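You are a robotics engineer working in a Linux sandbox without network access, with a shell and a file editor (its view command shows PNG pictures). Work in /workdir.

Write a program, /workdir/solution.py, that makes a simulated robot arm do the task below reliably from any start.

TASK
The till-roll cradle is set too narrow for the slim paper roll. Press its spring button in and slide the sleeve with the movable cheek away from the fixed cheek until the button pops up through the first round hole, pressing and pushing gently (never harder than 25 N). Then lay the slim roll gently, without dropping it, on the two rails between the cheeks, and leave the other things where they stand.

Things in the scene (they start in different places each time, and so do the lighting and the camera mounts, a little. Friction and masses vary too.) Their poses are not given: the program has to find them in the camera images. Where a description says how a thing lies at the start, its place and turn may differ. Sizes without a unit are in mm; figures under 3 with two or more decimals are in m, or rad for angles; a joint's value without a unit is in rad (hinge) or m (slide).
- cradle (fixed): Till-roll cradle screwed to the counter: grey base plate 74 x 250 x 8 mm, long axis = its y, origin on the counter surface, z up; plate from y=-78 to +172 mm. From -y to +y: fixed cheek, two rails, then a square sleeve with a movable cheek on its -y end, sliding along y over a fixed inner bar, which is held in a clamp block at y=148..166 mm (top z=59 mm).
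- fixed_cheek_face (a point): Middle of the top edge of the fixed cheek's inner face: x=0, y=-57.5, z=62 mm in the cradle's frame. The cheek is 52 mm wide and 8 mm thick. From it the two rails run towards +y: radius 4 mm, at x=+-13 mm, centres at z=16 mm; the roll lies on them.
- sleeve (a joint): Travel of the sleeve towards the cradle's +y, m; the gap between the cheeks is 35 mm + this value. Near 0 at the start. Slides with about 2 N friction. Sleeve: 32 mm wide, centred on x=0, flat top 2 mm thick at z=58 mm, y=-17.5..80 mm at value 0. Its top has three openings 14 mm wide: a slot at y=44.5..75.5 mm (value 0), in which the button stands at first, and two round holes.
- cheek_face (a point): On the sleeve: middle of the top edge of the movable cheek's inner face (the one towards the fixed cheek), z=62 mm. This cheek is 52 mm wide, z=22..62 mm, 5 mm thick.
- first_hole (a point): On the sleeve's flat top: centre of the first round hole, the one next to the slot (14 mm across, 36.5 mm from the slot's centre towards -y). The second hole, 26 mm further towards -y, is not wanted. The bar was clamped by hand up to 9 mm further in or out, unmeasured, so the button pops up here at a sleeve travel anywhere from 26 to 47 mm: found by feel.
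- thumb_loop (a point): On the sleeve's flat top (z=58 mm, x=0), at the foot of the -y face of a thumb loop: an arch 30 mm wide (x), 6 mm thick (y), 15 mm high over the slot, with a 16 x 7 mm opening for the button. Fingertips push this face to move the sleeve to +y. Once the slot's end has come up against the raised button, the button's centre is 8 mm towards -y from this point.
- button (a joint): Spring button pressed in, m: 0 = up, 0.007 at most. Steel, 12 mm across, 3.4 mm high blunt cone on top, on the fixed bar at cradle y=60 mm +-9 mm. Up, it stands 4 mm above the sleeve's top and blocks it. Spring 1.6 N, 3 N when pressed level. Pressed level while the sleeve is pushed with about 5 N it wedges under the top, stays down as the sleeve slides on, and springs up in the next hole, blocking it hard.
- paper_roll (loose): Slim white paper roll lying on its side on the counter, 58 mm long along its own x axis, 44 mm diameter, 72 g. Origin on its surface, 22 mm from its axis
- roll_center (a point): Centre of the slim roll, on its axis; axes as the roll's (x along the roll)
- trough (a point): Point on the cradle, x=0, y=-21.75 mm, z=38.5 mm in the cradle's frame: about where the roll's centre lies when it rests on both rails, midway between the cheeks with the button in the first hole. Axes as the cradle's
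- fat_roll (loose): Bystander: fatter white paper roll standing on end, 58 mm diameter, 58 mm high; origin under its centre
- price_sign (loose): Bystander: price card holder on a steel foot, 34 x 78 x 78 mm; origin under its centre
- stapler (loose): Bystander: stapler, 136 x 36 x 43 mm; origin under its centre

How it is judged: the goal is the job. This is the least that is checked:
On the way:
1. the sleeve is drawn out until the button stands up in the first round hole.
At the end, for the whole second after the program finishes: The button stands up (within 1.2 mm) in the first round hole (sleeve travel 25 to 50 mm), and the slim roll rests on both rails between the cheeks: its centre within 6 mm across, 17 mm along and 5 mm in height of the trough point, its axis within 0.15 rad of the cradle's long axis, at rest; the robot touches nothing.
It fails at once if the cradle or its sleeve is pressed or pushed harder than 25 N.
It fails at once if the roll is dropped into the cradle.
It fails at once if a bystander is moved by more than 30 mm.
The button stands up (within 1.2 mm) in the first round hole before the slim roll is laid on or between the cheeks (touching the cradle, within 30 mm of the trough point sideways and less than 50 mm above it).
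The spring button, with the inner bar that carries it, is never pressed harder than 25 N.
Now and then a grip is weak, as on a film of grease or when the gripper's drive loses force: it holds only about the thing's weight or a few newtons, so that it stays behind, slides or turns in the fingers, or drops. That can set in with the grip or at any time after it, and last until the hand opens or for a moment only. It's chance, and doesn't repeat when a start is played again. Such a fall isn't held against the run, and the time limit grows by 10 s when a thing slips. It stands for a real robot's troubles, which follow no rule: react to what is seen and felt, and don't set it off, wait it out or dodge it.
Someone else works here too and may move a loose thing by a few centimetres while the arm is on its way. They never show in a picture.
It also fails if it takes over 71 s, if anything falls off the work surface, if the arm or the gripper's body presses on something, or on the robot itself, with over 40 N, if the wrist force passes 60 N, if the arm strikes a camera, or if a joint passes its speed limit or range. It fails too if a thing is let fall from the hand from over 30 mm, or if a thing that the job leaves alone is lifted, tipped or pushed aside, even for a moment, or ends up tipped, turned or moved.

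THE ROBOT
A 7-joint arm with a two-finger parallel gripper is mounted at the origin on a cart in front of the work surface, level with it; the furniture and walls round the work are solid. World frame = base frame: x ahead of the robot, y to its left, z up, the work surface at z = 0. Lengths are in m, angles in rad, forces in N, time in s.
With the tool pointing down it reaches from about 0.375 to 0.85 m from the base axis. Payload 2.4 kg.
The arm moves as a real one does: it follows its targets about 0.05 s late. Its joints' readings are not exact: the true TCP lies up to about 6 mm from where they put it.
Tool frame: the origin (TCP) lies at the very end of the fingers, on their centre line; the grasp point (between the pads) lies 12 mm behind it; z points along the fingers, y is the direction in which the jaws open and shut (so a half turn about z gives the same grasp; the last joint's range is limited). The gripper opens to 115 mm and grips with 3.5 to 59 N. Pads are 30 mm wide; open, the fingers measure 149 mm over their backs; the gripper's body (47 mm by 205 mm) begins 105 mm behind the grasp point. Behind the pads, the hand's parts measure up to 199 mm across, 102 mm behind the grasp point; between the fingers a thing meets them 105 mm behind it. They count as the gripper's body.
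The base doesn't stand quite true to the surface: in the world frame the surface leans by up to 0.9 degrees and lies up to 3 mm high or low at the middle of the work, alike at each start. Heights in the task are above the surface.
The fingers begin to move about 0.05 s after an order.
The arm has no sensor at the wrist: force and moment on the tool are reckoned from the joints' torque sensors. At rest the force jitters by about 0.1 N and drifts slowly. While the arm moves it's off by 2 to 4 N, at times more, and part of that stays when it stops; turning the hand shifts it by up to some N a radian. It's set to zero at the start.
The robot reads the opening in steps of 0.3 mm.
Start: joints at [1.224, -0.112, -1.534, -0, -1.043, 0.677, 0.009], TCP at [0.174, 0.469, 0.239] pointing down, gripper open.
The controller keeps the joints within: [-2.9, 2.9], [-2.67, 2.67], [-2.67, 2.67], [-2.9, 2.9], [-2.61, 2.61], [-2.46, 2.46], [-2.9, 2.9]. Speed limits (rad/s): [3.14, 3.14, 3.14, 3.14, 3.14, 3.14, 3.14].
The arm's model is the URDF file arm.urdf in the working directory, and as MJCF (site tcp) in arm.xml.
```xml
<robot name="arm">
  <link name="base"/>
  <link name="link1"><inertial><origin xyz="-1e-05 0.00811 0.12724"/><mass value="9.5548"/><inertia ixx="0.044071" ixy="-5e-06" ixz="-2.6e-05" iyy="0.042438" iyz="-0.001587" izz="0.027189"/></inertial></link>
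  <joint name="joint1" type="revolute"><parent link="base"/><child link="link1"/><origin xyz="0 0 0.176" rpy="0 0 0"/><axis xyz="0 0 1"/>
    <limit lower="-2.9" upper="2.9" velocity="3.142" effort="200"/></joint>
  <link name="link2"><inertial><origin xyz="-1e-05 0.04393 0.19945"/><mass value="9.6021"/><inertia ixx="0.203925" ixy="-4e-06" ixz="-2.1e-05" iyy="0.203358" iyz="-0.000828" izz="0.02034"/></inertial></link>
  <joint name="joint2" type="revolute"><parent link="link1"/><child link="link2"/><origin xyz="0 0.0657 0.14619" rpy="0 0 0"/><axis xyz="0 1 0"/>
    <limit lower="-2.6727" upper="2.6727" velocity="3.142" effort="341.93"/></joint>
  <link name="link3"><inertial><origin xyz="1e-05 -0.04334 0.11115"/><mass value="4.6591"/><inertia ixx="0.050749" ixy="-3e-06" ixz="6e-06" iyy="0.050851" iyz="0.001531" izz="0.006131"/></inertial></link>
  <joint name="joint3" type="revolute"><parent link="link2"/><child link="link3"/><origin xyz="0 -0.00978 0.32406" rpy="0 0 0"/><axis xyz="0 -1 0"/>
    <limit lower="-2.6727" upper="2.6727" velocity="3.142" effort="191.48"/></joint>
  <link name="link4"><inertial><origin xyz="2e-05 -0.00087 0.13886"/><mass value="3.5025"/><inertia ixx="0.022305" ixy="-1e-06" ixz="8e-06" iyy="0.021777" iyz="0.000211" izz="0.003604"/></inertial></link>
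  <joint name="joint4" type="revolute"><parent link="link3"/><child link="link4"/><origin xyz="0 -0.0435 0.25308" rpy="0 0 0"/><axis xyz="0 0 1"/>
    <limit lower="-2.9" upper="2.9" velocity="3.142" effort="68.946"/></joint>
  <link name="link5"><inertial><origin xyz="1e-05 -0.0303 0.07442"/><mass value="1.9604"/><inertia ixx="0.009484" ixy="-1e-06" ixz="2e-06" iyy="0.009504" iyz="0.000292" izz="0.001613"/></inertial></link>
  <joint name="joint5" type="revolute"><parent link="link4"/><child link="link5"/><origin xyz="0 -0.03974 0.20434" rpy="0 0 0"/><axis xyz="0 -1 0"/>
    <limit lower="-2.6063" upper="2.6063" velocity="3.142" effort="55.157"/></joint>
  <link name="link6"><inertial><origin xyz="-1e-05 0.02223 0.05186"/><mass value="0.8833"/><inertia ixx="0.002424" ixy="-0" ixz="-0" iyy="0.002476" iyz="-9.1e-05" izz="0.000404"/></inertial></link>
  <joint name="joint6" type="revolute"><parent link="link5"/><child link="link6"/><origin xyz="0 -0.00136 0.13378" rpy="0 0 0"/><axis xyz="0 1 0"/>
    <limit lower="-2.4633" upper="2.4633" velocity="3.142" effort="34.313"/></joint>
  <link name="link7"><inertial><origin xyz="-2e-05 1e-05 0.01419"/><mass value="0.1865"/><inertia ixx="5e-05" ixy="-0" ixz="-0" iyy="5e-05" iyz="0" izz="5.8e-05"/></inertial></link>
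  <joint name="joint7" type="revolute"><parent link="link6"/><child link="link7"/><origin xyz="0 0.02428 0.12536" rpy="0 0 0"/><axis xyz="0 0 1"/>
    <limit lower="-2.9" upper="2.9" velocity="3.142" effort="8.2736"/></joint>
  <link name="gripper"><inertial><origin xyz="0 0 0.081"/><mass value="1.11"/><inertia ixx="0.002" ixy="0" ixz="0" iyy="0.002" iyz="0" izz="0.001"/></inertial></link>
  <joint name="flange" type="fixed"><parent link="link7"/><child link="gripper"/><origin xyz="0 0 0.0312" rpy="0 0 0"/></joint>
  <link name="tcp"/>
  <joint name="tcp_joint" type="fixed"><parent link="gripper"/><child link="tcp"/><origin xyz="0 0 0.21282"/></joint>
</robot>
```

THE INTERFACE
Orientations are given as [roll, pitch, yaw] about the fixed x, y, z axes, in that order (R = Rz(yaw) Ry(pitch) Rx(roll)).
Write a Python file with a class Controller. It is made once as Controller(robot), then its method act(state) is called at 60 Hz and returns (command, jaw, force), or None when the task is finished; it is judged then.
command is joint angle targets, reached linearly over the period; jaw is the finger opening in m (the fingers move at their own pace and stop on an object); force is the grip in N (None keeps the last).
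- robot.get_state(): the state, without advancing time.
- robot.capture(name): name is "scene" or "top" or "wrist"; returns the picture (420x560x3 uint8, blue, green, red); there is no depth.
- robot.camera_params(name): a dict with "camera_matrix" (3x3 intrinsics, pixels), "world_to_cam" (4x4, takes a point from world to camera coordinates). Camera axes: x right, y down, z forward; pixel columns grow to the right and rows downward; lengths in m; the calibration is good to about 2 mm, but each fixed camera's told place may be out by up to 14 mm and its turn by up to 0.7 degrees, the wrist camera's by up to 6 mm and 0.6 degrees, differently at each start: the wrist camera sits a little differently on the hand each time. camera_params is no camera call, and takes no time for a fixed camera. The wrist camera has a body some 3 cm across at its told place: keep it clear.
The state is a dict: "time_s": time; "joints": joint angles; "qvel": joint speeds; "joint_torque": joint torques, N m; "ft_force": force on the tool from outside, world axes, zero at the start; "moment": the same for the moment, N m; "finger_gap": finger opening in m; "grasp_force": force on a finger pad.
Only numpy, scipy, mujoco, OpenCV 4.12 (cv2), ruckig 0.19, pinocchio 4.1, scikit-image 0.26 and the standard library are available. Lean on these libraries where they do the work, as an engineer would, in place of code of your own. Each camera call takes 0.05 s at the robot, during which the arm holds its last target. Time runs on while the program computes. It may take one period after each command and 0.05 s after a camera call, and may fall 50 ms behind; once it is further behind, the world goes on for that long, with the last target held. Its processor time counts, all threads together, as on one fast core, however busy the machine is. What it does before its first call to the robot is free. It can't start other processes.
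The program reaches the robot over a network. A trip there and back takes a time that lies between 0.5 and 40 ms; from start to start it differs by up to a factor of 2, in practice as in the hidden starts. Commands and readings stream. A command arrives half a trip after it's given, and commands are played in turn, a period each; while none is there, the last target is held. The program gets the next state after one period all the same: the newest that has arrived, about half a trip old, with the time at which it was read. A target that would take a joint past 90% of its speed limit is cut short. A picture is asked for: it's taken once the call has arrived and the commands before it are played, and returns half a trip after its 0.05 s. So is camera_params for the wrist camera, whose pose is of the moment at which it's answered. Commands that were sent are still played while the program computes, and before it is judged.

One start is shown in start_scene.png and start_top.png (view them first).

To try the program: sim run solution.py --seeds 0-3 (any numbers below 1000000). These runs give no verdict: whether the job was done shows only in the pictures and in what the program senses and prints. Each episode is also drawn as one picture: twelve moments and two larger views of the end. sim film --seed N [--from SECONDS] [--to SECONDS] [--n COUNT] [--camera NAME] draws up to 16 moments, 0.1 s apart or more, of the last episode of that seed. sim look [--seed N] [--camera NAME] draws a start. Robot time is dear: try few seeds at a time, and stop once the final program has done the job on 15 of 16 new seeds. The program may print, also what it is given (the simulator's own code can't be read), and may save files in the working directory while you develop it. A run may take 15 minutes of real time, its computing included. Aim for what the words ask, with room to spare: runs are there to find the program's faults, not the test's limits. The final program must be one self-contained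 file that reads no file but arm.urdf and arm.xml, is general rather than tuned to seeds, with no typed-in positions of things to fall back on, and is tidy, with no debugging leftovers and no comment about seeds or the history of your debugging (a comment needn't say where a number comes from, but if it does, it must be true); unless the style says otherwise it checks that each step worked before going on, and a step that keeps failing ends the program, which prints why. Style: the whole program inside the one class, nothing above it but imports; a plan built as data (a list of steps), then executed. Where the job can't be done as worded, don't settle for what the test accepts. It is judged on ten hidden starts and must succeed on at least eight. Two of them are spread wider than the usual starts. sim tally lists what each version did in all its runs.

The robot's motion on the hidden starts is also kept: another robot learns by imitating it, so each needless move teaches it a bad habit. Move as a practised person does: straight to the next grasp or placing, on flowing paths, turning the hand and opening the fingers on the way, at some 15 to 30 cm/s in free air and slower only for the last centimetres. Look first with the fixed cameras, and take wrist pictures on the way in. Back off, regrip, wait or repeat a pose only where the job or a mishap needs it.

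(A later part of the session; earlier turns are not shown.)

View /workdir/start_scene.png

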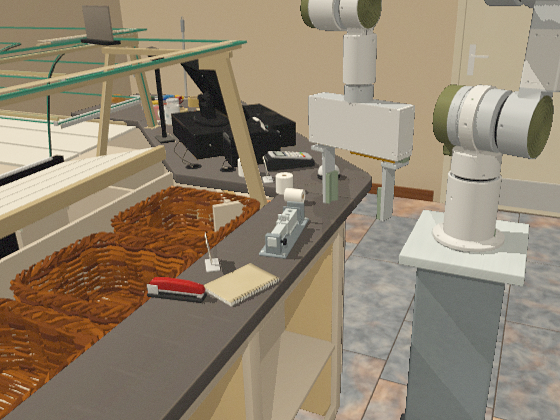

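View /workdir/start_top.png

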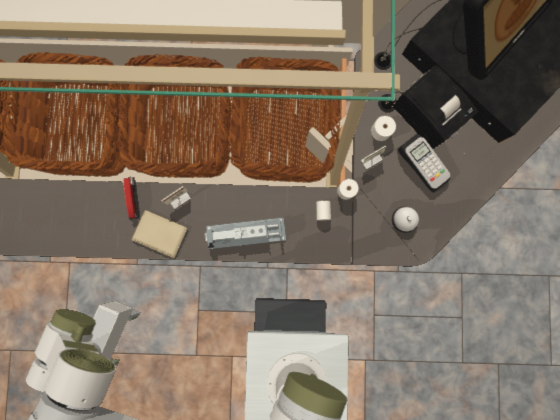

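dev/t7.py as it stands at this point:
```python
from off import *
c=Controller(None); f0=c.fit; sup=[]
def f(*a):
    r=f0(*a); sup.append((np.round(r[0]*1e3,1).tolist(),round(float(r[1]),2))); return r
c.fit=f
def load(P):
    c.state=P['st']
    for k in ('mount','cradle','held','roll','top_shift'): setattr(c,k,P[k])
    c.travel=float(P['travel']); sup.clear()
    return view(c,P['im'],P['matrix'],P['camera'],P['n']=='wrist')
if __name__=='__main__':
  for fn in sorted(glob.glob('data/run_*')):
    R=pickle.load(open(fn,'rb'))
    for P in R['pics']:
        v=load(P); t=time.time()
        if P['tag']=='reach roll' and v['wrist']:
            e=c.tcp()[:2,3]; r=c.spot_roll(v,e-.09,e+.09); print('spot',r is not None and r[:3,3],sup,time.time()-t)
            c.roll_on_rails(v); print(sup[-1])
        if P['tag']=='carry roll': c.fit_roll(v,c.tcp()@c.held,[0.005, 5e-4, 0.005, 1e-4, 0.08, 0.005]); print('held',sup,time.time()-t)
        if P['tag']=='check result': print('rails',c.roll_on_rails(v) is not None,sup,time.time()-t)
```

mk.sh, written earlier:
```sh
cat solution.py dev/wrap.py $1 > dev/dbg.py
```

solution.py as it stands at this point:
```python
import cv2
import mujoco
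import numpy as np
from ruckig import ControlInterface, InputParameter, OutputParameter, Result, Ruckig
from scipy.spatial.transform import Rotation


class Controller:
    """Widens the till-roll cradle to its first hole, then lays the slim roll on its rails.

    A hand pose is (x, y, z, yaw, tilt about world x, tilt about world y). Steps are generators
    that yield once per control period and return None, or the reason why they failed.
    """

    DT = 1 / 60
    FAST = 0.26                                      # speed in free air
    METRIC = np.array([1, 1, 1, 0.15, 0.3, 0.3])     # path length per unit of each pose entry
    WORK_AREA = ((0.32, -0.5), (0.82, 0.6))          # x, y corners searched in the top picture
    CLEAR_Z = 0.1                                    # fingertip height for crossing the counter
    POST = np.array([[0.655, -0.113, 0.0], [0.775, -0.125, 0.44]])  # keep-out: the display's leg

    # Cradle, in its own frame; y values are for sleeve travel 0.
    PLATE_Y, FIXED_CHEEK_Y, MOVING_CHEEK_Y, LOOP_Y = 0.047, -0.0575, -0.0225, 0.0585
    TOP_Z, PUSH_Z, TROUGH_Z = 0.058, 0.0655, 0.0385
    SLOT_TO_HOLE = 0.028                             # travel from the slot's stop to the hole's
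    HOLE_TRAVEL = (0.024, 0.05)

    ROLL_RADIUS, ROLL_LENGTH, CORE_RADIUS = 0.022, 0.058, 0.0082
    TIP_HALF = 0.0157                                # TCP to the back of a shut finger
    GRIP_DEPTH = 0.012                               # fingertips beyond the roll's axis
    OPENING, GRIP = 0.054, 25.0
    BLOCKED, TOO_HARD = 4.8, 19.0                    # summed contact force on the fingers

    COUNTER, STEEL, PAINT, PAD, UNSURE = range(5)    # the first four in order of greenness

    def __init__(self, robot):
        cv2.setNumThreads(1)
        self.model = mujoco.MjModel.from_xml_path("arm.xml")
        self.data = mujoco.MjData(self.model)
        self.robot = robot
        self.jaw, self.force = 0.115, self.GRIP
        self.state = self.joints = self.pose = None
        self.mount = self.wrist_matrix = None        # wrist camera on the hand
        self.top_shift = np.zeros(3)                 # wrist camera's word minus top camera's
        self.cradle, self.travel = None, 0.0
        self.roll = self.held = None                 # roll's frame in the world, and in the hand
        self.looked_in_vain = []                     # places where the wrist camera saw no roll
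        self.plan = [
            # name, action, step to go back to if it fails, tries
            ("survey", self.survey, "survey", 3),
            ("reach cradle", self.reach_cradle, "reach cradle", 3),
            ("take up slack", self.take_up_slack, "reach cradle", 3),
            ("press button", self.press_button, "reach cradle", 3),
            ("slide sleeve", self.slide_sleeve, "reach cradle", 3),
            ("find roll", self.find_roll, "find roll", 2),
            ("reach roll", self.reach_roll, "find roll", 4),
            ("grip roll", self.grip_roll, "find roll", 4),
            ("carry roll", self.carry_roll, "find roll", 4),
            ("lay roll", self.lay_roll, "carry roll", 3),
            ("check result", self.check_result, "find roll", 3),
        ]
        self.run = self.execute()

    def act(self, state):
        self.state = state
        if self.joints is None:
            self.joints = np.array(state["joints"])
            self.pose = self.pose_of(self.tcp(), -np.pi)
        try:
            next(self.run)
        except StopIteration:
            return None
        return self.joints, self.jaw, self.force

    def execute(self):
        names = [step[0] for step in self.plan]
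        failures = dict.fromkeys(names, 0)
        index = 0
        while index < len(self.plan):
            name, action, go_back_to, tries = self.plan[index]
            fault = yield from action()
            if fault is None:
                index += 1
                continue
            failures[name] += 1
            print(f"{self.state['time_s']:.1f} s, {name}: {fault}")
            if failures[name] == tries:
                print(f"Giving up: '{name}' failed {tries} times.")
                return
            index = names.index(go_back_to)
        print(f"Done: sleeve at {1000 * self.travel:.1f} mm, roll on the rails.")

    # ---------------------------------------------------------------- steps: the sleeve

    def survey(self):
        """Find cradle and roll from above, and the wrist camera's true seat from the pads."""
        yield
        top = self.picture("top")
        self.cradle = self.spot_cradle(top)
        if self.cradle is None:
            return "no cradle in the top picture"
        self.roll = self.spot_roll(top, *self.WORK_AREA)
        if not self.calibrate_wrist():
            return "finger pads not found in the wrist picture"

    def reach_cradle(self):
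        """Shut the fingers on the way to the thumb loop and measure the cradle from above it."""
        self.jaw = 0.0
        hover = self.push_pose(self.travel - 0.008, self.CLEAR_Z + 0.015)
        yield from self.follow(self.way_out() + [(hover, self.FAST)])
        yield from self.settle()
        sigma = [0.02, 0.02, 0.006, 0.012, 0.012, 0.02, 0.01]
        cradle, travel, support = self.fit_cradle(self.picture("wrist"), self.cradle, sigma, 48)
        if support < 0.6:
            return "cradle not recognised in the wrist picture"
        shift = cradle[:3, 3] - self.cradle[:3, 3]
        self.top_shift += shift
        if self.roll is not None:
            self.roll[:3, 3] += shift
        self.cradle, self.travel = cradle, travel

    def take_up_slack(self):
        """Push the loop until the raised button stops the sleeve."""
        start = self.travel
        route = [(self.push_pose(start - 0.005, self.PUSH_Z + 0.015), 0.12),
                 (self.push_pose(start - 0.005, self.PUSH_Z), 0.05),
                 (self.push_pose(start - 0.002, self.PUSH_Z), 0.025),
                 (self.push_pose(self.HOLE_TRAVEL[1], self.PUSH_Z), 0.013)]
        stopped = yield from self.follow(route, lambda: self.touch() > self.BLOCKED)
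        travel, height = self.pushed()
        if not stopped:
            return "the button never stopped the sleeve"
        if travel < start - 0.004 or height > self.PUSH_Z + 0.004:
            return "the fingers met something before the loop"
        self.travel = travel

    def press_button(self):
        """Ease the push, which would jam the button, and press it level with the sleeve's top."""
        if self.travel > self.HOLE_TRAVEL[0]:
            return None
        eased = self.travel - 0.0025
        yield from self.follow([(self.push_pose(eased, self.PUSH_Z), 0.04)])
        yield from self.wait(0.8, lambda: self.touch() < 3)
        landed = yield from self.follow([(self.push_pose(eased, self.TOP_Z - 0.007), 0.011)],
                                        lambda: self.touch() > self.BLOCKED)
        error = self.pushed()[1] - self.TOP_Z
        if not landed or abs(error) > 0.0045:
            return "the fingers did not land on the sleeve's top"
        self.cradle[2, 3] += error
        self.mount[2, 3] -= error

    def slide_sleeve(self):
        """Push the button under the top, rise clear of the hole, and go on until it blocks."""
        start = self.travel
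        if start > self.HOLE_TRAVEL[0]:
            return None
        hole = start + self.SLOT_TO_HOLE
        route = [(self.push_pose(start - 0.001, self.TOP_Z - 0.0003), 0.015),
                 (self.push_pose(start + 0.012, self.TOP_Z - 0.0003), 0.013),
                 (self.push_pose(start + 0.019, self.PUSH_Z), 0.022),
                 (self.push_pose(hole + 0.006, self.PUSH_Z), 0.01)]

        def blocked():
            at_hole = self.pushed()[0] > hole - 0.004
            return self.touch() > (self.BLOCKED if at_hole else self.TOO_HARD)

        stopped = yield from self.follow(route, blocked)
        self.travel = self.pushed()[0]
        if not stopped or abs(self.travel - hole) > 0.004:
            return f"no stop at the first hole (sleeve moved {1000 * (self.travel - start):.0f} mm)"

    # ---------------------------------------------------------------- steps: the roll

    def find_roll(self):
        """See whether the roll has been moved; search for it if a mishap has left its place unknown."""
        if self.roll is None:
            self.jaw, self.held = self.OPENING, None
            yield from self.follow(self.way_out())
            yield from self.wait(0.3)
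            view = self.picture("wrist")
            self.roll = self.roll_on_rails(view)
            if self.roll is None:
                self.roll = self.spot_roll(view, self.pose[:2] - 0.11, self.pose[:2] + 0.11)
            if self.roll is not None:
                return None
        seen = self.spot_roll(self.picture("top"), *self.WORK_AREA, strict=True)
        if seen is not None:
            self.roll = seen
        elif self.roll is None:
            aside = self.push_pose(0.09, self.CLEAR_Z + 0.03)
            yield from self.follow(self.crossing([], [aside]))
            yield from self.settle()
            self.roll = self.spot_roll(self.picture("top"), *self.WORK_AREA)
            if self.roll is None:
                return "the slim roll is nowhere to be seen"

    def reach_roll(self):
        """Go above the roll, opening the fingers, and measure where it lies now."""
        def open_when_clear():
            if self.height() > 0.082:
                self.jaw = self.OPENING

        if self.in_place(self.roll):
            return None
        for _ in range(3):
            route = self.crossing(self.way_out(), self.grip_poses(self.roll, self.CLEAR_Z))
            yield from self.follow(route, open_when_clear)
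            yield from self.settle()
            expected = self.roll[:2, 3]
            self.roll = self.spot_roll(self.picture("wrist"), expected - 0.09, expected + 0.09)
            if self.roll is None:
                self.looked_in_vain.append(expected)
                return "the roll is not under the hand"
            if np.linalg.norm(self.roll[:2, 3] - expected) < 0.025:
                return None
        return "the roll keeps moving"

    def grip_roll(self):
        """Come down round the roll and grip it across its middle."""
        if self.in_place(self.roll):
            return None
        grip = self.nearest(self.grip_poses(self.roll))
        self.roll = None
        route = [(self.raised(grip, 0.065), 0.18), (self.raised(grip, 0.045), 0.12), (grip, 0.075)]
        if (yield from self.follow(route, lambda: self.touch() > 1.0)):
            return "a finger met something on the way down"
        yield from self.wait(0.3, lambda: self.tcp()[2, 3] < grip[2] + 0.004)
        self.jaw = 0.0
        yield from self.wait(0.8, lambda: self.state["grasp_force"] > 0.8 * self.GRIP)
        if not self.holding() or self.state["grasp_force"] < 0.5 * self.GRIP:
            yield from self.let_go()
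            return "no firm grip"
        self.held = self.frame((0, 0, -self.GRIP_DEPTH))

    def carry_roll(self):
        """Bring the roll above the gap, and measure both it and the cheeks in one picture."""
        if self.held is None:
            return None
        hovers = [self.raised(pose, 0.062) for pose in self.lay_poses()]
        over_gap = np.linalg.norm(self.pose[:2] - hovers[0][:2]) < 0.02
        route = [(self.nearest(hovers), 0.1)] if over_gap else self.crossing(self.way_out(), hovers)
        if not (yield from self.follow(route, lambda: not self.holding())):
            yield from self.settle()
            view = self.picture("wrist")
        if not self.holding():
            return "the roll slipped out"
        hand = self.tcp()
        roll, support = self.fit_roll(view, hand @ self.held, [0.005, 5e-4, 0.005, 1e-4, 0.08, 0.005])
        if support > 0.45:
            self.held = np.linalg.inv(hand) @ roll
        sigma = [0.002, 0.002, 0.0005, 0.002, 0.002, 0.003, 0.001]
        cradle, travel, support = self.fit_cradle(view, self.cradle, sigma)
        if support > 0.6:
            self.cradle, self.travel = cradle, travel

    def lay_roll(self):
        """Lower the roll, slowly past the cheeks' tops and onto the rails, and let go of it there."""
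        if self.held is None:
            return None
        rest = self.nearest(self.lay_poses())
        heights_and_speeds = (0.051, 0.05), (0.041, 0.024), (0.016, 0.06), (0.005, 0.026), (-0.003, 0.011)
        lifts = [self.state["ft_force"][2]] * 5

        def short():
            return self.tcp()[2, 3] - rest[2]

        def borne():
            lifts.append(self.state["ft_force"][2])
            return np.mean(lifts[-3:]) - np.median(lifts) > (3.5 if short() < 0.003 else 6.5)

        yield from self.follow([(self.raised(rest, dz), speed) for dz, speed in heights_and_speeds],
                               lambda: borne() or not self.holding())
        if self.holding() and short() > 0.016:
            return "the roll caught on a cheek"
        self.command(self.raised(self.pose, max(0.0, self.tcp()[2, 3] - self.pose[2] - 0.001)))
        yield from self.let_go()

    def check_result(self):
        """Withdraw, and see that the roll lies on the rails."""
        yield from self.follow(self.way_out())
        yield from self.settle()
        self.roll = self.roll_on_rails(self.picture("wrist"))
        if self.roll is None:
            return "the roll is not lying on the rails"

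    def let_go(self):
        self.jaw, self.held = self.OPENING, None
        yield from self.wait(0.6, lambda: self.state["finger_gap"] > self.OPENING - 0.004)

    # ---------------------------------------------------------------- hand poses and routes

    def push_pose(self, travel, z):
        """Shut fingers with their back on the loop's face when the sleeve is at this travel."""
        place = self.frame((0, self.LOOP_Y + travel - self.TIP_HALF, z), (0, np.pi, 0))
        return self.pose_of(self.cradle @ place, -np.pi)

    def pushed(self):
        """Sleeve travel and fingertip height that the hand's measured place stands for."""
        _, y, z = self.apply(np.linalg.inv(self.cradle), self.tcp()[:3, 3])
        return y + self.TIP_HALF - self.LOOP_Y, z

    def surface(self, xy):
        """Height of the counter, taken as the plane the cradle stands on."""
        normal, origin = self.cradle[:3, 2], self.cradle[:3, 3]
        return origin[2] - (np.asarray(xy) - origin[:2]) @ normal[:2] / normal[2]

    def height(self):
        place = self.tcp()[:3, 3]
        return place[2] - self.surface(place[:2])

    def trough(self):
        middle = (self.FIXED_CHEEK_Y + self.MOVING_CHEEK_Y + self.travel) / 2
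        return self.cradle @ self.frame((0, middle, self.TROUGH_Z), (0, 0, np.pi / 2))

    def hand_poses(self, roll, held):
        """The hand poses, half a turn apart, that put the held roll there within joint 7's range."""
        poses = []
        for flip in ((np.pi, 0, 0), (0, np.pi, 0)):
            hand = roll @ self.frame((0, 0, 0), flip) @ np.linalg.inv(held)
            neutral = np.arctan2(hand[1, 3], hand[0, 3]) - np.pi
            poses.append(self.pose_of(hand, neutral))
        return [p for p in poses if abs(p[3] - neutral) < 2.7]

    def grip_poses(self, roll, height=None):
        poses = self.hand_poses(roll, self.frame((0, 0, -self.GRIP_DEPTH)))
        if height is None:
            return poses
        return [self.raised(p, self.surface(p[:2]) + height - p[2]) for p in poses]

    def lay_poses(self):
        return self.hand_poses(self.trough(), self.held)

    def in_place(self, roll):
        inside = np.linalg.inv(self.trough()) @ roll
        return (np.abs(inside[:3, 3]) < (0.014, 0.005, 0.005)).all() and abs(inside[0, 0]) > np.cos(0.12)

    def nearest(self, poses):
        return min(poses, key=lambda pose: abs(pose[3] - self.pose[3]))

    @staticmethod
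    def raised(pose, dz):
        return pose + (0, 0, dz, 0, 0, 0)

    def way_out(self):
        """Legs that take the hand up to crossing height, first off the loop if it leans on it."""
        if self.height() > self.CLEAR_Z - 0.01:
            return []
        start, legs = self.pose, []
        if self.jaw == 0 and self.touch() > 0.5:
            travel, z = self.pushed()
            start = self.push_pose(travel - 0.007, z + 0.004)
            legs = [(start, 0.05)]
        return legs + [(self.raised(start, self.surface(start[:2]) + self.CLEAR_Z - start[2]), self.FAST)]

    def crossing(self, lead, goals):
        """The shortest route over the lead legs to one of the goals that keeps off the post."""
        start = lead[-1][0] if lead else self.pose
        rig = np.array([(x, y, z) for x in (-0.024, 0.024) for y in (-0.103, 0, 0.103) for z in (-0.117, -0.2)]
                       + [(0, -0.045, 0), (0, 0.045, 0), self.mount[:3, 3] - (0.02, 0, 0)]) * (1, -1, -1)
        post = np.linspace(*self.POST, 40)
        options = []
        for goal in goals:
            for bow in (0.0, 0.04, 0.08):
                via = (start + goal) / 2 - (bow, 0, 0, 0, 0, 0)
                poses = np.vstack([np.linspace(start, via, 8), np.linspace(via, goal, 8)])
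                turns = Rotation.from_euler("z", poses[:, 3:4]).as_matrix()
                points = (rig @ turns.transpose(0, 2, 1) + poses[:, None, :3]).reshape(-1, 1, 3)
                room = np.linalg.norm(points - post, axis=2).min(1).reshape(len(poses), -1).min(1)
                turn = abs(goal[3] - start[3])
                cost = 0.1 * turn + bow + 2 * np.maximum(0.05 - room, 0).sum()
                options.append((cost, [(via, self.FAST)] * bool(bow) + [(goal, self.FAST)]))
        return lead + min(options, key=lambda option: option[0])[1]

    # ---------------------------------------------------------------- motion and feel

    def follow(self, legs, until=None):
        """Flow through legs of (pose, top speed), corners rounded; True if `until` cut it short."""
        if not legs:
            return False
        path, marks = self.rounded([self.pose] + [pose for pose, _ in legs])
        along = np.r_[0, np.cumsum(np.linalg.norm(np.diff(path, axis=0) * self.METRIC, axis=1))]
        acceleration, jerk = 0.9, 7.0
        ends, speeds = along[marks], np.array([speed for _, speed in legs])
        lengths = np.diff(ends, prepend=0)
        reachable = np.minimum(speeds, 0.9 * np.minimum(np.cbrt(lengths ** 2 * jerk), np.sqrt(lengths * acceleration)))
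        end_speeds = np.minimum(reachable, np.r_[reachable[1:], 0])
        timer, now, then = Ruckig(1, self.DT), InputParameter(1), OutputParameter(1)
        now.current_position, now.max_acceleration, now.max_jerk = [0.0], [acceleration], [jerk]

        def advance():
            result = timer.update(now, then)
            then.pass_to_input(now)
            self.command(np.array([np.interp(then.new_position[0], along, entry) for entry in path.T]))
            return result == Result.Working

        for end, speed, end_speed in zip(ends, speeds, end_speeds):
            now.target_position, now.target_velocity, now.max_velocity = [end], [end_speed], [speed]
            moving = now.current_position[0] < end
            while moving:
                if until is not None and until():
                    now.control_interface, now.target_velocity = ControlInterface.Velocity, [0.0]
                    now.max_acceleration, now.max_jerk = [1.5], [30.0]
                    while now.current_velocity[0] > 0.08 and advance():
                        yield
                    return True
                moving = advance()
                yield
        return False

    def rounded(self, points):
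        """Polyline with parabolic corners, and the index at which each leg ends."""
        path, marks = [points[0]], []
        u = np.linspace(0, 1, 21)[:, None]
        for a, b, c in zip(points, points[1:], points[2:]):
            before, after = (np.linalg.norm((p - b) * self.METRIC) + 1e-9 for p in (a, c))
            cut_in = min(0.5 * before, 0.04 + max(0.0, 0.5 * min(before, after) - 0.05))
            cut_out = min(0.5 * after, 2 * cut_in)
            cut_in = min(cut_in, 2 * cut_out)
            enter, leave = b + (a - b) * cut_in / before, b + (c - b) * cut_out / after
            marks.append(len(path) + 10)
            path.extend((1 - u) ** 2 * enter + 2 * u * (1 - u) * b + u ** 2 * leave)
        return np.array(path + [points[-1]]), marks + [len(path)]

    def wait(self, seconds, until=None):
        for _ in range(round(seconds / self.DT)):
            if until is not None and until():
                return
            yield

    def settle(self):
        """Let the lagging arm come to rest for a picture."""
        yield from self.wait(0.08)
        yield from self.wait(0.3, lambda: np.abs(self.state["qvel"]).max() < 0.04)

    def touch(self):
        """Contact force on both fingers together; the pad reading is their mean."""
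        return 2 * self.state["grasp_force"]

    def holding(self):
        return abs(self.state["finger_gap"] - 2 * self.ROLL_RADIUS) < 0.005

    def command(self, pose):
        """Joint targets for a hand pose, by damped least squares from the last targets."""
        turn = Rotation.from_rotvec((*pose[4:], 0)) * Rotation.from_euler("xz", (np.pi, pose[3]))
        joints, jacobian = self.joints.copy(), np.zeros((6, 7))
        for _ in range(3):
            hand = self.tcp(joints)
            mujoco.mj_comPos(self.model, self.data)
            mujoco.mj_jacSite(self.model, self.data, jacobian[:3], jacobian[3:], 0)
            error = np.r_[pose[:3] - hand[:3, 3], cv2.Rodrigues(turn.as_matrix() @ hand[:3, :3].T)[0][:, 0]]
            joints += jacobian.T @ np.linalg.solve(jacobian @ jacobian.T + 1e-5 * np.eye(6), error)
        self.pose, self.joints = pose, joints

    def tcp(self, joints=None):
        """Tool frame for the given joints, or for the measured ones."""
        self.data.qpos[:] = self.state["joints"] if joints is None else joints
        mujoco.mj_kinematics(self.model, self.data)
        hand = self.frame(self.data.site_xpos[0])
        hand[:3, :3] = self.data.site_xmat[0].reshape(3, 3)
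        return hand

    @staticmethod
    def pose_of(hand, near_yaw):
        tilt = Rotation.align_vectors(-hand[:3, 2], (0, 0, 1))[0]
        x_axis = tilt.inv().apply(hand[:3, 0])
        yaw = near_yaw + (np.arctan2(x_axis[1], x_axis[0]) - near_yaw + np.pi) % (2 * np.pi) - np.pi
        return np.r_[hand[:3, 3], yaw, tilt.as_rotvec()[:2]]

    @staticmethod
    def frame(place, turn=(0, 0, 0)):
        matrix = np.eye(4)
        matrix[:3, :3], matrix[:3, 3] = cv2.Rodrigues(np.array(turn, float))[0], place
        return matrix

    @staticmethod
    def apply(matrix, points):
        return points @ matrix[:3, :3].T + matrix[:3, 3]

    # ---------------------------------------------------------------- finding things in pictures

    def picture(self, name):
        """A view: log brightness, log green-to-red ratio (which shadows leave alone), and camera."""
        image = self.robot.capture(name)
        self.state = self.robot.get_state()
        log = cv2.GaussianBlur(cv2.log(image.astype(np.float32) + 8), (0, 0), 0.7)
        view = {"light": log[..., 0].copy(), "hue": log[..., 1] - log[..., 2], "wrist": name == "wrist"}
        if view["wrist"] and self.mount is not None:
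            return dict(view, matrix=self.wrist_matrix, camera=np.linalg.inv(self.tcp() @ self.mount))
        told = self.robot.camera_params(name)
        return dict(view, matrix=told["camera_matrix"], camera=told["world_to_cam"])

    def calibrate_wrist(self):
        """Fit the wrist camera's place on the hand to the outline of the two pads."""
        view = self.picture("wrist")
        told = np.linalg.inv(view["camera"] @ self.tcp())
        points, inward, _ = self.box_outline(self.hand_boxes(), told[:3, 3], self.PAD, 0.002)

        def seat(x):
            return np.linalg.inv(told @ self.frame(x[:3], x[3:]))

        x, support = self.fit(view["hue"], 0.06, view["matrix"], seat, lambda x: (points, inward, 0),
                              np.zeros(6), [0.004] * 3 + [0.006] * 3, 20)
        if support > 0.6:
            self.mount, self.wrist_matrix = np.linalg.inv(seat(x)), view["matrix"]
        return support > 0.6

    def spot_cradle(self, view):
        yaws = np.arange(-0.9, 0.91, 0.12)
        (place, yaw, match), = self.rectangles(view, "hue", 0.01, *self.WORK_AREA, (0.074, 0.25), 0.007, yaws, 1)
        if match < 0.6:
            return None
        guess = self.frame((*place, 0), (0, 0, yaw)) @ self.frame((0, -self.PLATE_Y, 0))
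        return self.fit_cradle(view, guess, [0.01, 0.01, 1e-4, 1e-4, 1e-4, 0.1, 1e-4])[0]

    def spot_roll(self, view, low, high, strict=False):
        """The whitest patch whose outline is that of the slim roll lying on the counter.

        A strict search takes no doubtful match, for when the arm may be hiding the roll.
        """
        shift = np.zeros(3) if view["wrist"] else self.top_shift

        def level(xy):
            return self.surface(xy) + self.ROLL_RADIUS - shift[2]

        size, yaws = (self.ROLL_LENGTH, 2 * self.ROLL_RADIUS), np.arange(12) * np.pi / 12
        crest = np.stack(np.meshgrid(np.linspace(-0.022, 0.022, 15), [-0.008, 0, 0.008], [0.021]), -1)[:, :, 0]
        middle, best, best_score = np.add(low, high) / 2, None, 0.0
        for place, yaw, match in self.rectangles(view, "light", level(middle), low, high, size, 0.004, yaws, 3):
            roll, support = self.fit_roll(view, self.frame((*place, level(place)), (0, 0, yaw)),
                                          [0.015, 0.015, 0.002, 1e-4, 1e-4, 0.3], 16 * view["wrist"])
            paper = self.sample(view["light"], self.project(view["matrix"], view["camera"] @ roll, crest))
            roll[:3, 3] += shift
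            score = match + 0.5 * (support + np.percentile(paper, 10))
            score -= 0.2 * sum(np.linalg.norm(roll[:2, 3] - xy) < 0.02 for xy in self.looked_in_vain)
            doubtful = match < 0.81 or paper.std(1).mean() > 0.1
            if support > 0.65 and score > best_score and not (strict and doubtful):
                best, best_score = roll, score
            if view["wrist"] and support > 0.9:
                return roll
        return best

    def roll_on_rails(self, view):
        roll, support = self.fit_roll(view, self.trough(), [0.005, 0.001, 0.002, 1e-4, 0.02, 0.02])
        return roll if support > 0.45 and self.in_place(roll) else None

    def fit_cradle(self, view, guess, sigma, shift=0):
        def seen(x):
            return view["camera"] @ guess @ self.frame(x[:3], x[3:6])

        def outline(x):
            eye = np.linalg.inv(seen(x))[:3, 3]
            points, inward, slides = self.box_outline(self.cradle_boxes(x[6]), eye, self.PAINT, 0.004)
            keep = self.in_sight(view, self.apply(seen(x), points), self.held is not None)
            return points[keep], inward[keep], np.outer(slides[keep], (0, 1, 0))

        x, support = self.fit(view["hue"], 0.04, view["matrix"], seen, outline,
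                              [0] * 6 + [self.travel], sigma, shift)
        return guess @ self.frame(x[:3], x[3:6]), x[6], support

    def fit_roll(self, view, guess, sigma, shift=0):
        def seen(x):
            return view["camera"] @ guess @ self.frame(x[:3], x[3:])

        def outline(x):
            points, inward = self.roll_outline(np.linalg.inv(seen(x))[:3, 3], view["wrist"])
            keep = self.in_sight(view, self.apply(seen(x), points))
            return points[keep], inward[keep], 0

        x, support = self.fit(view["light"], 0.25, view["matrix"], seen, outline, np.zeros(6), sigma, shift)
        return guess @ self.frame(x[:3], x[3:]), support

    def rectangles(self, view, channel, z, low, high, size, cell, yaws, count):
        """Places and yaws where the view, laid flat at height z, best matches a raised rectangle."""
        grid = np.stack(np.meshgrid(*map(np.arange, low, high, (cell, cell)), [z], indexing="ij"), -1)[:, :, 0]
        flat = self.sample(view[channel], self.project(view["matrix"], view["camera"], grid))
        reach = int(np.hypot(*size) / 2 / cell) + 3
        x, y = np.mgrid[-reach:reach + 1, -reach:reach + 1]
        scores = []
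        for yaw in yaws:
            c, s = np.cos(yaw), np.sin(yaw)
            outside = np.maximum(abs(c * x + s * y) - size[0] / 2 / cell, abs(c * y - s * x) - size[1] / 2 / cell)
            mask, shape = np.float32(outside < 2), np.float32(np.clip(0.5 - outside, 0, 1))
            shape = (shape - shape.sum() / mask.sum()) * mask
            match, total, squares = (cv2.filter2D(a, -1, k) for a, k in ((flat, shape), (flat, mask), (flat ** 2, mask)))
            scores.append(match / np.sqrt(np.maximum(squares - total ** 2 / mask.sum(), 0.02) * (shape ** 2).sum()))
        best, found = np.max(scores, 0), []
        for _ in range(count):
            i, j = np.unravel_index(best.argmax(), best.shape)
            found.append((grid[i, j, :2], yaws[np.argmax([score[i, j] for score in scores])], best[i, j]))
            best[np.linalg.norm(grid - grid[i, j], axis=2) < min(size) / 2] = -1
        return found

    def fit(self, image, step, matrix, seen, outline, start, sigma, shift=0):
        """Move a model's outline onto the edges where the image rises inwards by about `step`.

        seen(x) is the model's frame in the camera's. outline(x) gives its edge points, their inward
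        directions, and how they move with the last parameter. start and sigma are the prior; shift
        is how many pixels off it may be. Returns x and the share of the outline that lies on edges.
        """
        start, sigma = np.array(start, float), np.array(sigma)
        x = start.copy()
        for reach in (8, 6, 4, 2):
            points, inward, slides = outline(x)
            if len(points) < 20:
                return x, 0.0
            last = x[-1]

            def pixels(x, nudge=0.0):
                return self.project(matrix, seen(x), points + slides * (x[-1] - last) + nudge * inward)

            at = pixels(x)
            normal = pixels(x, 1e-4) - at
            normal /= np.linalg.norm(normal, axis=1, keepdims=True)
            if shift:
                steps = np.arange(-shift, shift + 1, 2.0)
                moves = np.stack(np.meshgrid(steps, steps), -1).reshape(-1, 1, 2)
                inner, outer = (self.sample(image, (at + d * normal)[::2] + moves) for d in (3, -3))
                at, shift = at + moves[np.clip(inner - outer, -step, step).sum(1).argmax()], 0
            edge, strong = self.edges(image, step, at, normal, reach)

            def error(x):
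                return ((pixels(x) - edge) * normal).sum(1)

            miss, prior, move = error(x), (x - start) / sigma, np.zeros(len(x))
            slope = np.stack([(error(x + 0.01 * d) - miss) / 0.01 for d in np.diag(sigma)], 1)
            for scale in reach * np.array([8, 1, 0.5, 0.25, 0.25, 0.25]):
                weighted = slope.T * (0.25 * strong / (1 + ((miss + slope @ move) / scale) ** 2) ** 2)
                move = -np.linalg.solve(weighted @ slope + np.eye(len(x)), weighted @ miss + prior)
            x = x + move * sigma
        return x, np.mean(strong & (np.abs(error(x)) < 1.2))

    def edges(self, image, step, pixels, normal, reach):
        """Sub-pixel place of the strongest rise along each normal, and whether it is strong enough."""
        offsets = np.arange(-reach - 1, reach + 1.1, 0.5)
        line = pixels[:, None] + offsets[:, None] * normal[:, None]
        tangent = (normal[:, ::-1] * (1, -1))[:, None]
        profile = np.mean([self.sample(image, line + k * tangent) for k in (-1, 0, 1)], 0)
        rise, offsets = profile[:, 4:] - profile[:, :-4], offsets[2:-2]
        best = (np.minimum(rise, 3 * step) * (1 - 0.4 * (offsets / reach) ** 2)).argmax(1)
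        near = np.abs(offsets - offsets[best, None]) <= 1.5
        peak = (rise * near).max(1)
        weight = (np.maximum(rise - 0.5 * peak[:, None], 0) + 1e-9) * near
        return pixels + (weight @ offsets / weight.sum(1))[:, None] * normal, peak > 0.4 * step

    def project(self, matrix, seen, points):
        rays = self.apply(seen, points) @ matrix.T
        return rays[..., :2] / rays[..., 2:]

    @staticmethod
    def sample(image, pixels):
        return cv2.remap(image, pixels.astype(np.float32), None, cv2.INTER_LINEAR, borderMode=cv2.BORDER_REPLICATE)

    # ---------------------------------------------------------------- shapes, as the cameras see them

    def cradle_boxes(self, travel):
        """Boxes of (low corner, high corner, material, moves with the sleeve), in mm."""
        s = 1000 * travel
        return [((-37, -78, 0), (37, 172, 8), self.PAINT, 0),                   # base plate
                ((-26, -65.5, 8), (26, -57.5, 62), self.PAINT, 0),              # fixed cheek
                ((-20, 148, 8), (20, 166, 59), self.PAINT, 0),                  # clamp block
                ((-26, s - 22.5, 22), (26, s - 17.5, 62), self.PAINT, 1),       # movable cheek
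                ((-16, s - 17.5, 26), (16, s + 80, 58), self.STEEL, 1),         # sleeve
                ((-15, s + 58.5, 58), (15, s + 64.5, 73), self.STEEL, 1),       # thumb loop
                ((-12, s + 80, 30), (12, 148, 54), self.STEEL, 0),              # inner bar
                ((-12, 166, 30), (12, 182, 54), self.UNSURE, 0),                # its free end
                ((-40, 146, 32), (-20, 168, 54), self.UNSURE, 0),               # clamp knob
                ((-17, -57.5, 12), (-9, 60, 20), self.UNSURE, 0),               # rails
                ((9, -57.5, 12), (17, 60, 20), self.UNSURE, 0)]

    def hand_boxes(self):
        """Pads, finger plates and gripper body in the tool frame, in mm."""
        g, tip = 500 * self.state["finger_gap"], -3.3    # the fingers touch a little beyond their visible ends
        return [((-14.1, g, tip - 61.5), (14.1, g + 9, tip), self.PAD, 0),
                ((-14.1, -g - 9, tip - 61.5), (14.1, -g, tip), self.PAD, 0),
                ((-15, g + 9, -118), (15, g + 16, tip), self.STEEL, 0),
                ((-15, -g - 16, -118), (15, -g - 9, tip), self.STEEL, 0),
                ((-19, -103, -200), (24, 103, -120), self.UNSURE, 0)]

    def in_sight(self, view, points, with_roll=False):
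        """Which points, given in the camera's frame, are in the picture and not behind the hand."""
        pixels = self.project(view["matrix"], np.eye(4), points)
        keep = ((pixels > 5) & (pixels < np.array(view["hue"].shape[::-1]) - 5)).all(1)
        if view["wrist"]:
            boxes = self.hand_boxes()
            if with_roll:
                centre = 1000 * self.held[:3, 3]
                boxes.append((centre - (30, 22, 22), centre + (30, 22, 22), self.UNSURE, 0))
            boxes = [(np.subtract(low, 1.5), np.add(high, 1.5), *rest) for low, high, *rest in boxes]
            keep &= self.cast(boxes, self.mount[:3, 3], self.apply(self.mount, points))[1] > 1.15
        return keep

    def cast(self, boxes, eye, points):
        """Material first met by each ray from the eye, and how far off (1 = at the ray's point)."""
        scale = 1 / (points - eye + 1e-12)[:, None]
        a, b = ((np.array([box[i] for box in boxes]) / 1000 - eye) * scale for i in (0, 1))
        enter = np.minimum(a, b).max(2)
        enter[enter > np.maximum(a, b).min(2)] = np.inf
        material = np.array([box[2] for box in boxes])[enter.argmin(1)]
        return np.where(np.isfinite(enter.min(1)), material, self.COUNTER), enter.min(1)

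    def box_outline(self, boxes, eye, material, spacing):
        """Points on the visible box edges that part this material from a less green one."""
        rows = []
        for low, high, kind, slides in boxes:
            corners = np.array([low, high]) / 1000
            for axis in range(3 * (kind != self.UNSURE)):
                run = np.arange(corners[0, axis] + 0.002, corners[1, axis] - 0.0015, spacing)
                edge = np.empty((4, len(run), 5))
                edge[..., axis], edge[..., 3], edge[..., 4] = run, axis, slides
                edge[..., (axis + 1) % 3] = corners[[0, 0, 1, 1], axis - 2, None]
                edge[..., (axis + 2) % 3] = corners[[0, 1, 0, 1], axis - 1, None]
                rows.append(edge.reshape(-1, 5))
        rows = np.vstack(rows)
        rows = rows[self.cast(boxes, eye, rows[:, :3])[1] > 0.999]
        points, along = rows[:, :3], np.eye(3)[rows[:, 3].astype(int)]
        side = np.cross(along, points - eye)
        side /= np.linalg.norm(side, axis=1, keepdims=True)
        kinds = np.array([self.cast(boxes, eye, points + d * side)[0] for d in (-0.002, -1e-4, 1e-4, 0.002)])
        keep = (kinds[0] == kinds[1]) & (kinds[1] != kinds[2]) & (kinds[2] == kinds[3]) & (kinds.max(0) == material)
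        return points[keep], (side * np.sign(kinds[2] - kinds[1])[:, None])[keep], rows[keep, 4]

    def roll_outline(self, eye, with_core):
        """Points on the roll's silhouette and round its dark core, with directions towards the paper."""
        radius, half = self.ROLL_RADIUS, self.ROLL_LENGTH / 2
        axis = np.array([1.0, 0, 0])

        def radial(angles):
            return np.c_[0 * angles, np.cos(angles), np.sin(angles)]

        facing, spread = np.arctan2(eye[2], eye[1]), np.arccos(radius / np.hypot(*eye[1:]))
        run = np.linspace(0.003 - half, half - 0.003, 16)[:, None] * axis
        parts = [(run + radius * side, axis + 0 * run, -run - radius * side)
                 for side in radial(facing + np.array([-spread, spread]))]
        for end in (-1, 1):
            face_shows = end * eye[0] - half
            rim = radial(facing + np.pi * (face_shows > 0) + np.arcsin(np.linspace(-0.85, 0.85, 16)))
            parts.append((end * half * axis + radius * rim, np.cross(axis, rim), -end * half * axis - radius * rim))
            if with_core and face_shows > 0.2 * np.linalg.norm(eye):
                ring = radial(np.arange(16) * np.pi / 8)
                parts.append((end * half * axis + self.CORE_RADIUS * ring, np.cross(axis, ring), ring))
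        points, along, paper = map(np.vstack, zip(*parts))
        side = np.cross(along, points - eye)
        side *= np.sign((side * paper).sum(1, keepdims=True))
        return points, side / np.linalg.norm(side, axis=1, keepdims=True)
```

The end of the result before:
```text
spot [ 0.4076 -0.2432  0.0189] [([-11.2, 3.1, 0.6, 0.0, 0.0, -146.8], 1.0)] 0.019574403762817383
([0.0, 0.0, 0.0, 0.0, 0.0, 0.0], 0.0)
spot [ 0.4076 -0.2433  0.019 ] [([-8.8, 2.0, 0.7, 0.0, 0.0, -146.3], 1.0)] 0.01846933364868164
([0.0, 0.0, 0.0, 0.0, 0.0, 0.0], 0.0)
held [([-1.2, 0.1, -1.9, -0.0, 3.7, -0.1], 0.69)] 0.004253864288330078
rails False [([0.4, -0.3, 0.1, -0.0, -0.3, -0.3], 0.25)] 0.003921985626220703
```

```bash
cd /workdir; python3 - <<'E'
s=open('solution.py').read()
def rep(a,b):
    global s
    assert s.count(a)==1,(a,s.count(a)); s=s.replace(a,b)
rep('''        roll, support = self.fit_roll(view, self.trough(), [0.005, 0.001, 0.002, 1e-4, 0.02, 0.02])
''','''        """The roll's frame if it lies in the trough, where hue tells paper from paint better than light."""
        warmth = dict(view, light=-6 * view["hue"])
        roll, support = self.fit_roll(warmth, self.trough(), [0.005, 0.001, 0.002, 1e-4, 0.02, 0.02])
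''')
open('solution.py','w').write(s)
E
python3 dev/t7.py | tail -1; sh dev/mk.sh; sim run dev/dbg.py --seeds 20,21,46; for i in -3 -2 -1; do python3 dev/show.py $i; cp m.png a$i.png; cp m2.png b$i.png; done
```

```text
rails True [([0.8, -1.1, 0.2, -0.0, 0.1, 1.6], 0.72)] 0.004407167434692383
seed 20: ran (23.72 s, 0.21 s of it while the program computed)
  peaks (forces smoothed over 0.04 s; joint_speed as a share of its limit): {'wrist_N': 16.22, 'joint_speed': 0.5}; upsets: ['paper_roll was moved 26 mm at 10.2 s']
  printed:
    Done: sleeve at 39.8 mm, roll on the rails.
    data/run_1799218541379043908.pkl
seed 21: stopped at 17.29 s: the force at the wrist passed 60 N (17.29 s, 0.24 s of it while the program computed)
  peaks (forces smoothed over 0.04 s; joint_speed as a share of its limit): {'wrist_N': 60.11, 'joint_speed': 0.38}
seed 46: ran (26.45 s, 0.14 s of it while the program computed)
  peaks (forces smoothed over 0.04 s; joint_speed as a share of its limit): {'wrist_N': 14.66, 'joint_speed': 0.56}
  printed:
    24.1 s, check result: the roll is not lying on the rails
    24.6 s, check result: the roll is not lying on the rails
    Done: sleeve at 31.2 mm, roll on the rails.
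    data/run_1799218549717771925.pkl
seed 20 drawn, picture: /workdir/pics/film_7_20.png
seed 21 drawn, picture: /workdir/pics/film_7_21.png
seed 46 drawn, picture: /workdir/pics/film_7_46.png
3 run
data/run_1799218309612217175.pkl
('survey', 0.4, 0.0, array([ -80.8,  -17.4, -190.8]))
('reach cradle', 2.9, np.float64(-0.8), array([ -80.8,  -17.4, -190.8]))
('take up slack', 4.72, np.float64(2.5), array([ -80.8,  -17.4, -190.8]))
('press button', 5.68, np.float64(2.5), array([ -80.8,  -17.4, -194.2]))
('slide sleeve', 8.28, np.float64(30.4), array([ -80.8,  -17.4, -194.2]))
('reach roll', 11.53, np.float64(30.4), array([ -80.8,  -17.4, -194.2]))
('reach roll', 12.3, np.float64(30.4), array([ -80.8,  -17.4, -194.2]))
('grip roll', 13.97, np.float64(30.4), array([ -80.8,  -17.4, -194.2]))
('carry roll', 16.55, np.float64(30.4), array([ -80.8,  -17.4, -194.2]))
('lay roll', 19.23, np.float64(30.4), array([ -80.8,  -17.4, -194.2]))
('check result', 20.12, np.float64(30.4), array([ -80.8,  -17.4, -194.2]))
0 top survey 0.18
1 wrist survey 0.4
     [-1.5516 -3.0032  3.3481  0.6162  1.7715  3.7632] 0.9
2 wrist reach cradle 2.9
     [-13.2917  -1.7069  -7.3067  -0.9051  -0.7172  10.2723  -0.7879] 0.87
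3 top reach roll 8.38
4 wrist reach roll 11.53
     [  -5.0082    2.4438    0.0837    0.        0.     -200.0135] 0.59
     [ -5.4658  -1.8541  -0.0686   0.       0.     -19.1487] 0.09
     [-2.4672 -1.5781  0.0039 -0.      0.      6.3365] 0.39
5 top reach roll 11.62
6 wrist reach roll 12.3
     [  -9.1927    2.6282    0.6244    0.        0.0001 -198.7803] 1.0
     [-2.1427  1.2488  0.0177 -0.      0.      6.4063] 0.38
     [0. 0. 0. 0. 0. 0.] 0.0
7 wrist carry roll 16.55
     [-1.0705  0.0659 -1.8096 -0.     -3.8218  0.0437] 0.58
     [ 0.0585  0.184   0.008  -0.0223 -0.0147  0.2003 30.406 ] 0.9
8 wrist check result 20.12
data/run_1799218541379043908.pkl
('survey', 0.31, 0.0, array([ -78.3,  -19.1, -193. ]))
('reach cradle', 2.88, np.float64(-1.2), array([ -78.3,  -19.1, -193. ]))
('take up slack', 5.2, np.float64(12.1), array([ -78.3,  -19.1, -193. ]))
('press button', 6.32, np.float64(12.1), array([ -78.3,  -19.1, -193.1]))
('slide sleeve', 8.9, np.float64(39.8), array([ -78.3,  -19.1, -193.1]))
('find roll', 8.97, np.float64(39.8), array([ -78.3,  -19.1, -193.1]))
('reach roll', 12.32, np.float64(39.8), array([ -78.3,  -19.1, -193.1]))
('grip roll', 13.78, np.float64(39.8), array([ -78.3,  -19.1, -193.1]))
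('carry roll', 18.97, np.float64(39.8), array([ -78.3,  -19.1, -193.1]))
('lay roll', 21.52, np.float64(39.8), array([ -78.3,  -19.1, -193.1]))
('check result', 22.41, np.float64(39.8), array([ -78.3,  -19.1, -193.1]))
0 top survey 0.08
1 wrist survey 0.31
     [-0.0167  0.0167 -0.9156  1.0008  0.5471  1.225 ] 0.9
2 wrist reach cradle 2.88
     [-1.0645 15.4496 -4.0371 -0.5203  0.2671  2.1519 -1.1727] 0.68
3 top find roll 8.97
4 wrist reach roll 11.62
     [-8.3297 -0.9607  0.4204 -0.      0.     37.35  ] 1.0
5 wrist reach roll 12.32
     [-3.0103 -0.8544  0.7079 -0.      0.0001 27.5101] 1.0
6 wrist carry roll 18.97
     [-1.7615  0.1426 -2.2106 -0.      4.6059 -0.1151] 0.89
     [ 0.6233  1.1829 -0.0044  0.0028  0.018   0.035  39.7687] 0.81
7 wrist check result 22.41
     [ 0.7086 -1.2077  0.0379 -0.     -0.3697 -0.1493] 0.45
data/run_1799218549717771925.pkl
('survey', 0.26, 0.0, array([ -74.8,  -19.7, -194.9]))
('reach cradle', 3.12, np.float64(-0.7), array([ -74.8,  -19.7, -194.9]))
('take up slack', 4.75, np.float64(3.4), array([ -74.8,  -19.7, -194.9]))
('press button', 5.78, np.float64(3.4), array([ -74.8,  -19.7, -197. ]))
('slide sleeve', 8.43, np.float64(31.2), array([ -74.8,  -19.7, -197. ]))
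('find roll', 8.52, np.float64(31.2), array([ -74.8,  -19.7, -197. ]))
('reach roll', 11.08, np.float64(31.2), array([ -74.8,  -19.7, -197. ]))
('grip roll', 12.57, np.float64(31.2), array([ -74.8,  -19.7, -197. ]))
('carry roll', 20.77, np.float64(31.2), array([ -74.8,  -19.7, -197. ]))
('lay roll', 23.18, np.float64(31.2), array([ -74.8,  -19.7, -197. ]))
('check result', 24.07, np.float64(31.2), array([ -74.8,  -19.7, -197. ]))
('find roll', 24.44, np.float64(31.2), array([ -74.8,  -19.7, -197. ]))
('reach roll', 24.44, np.float64(31.2), array([ -74.8,  -19.7, -197. ]))
('grip roll', 24.44, np.float64(31.2), array([ -74.8,  -19.7, -197. ]))
('carry roll', 24.44, np.float64(31.2), array([ -74.8,  -19.7, -197. ]))
('lay roll', 24.44, np.float64(31.2), array([ -74.8,  -19.7, -197. ]))
('check result', 24.61, np.float64(31.2), array([ -74.8,  -19.7, -197. ]))
('find roll', 24.98, np.float64(31.2), array([ -74.8,  -19.7, -197. ]))
('reach roll', 24.98, np.float64(31.2), array([ -74.8,  -19.7, -197. ]))
('grip roll', 24.98, np.float64(31.2), array([ -74.8,  -19.7, -197. ]))
('carry roll', 24.98, np.float64(31.2), array([ -74.8,  -19.7, -197. ]))
('lay roll', 24.98, np.float64(31.2), array([ -74.8,  -19.7, -197. ]))
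('check result', 25.14, np.float64(31.2), array([ -74.8,  -19.7, -197. ]))
0 top survey 0.09
1 wrist survey 0.26
     [ 0.6519  3.7772 -1.1265 -2.0947  1.1136  2.3083] 0.86
2 wrist reach cradle 3.12
     [-10.454    5.2265  -5.5727  -0.6638  -1.0266   1.641   -0.657 ] 0.62
3 top find roll 8.52
4 wrist reach roll 11.08
     [ 0.4742 -0.1765 -0.003  -0.      0.      4.3071] 0.34
     [   7.3581   -2.953     0.6689   -0.       -0.0001 -111.1309] 1.0
5 wrist carry roll 20.77
     [ 0.7085  0.1066 -3.9392 -0.      0.2185  0.0483] 0.73
     [-0.3985  0.8587  0.0132 -0.0097 -0.0047 -0.0335 31.2074] 0.92
6 wrist check result 24.07
     [ 3.0277 -0.941   0.0857  0.     -1.167  -0.8932] 0.44
7 wrist find roll 24.44
     [ 2.9021 -0.664   0.1144  0.     -1.0973  0.868 ] 0.45
8 wrist check result 24.61
     [ 2.9953 -0.6646  0.1106  0.     -1.1254  0.3638] 0.36
9 wrist find roll 24.98
     [ 3.0314 -0.3751  0.1637  0.     -1.0912 -0.5088] 0.52
10 wrist check result 25.14
     [ 3.0067 -0.3991  0.2097 -0.     -1.1775 -0.2598] 0.52
```

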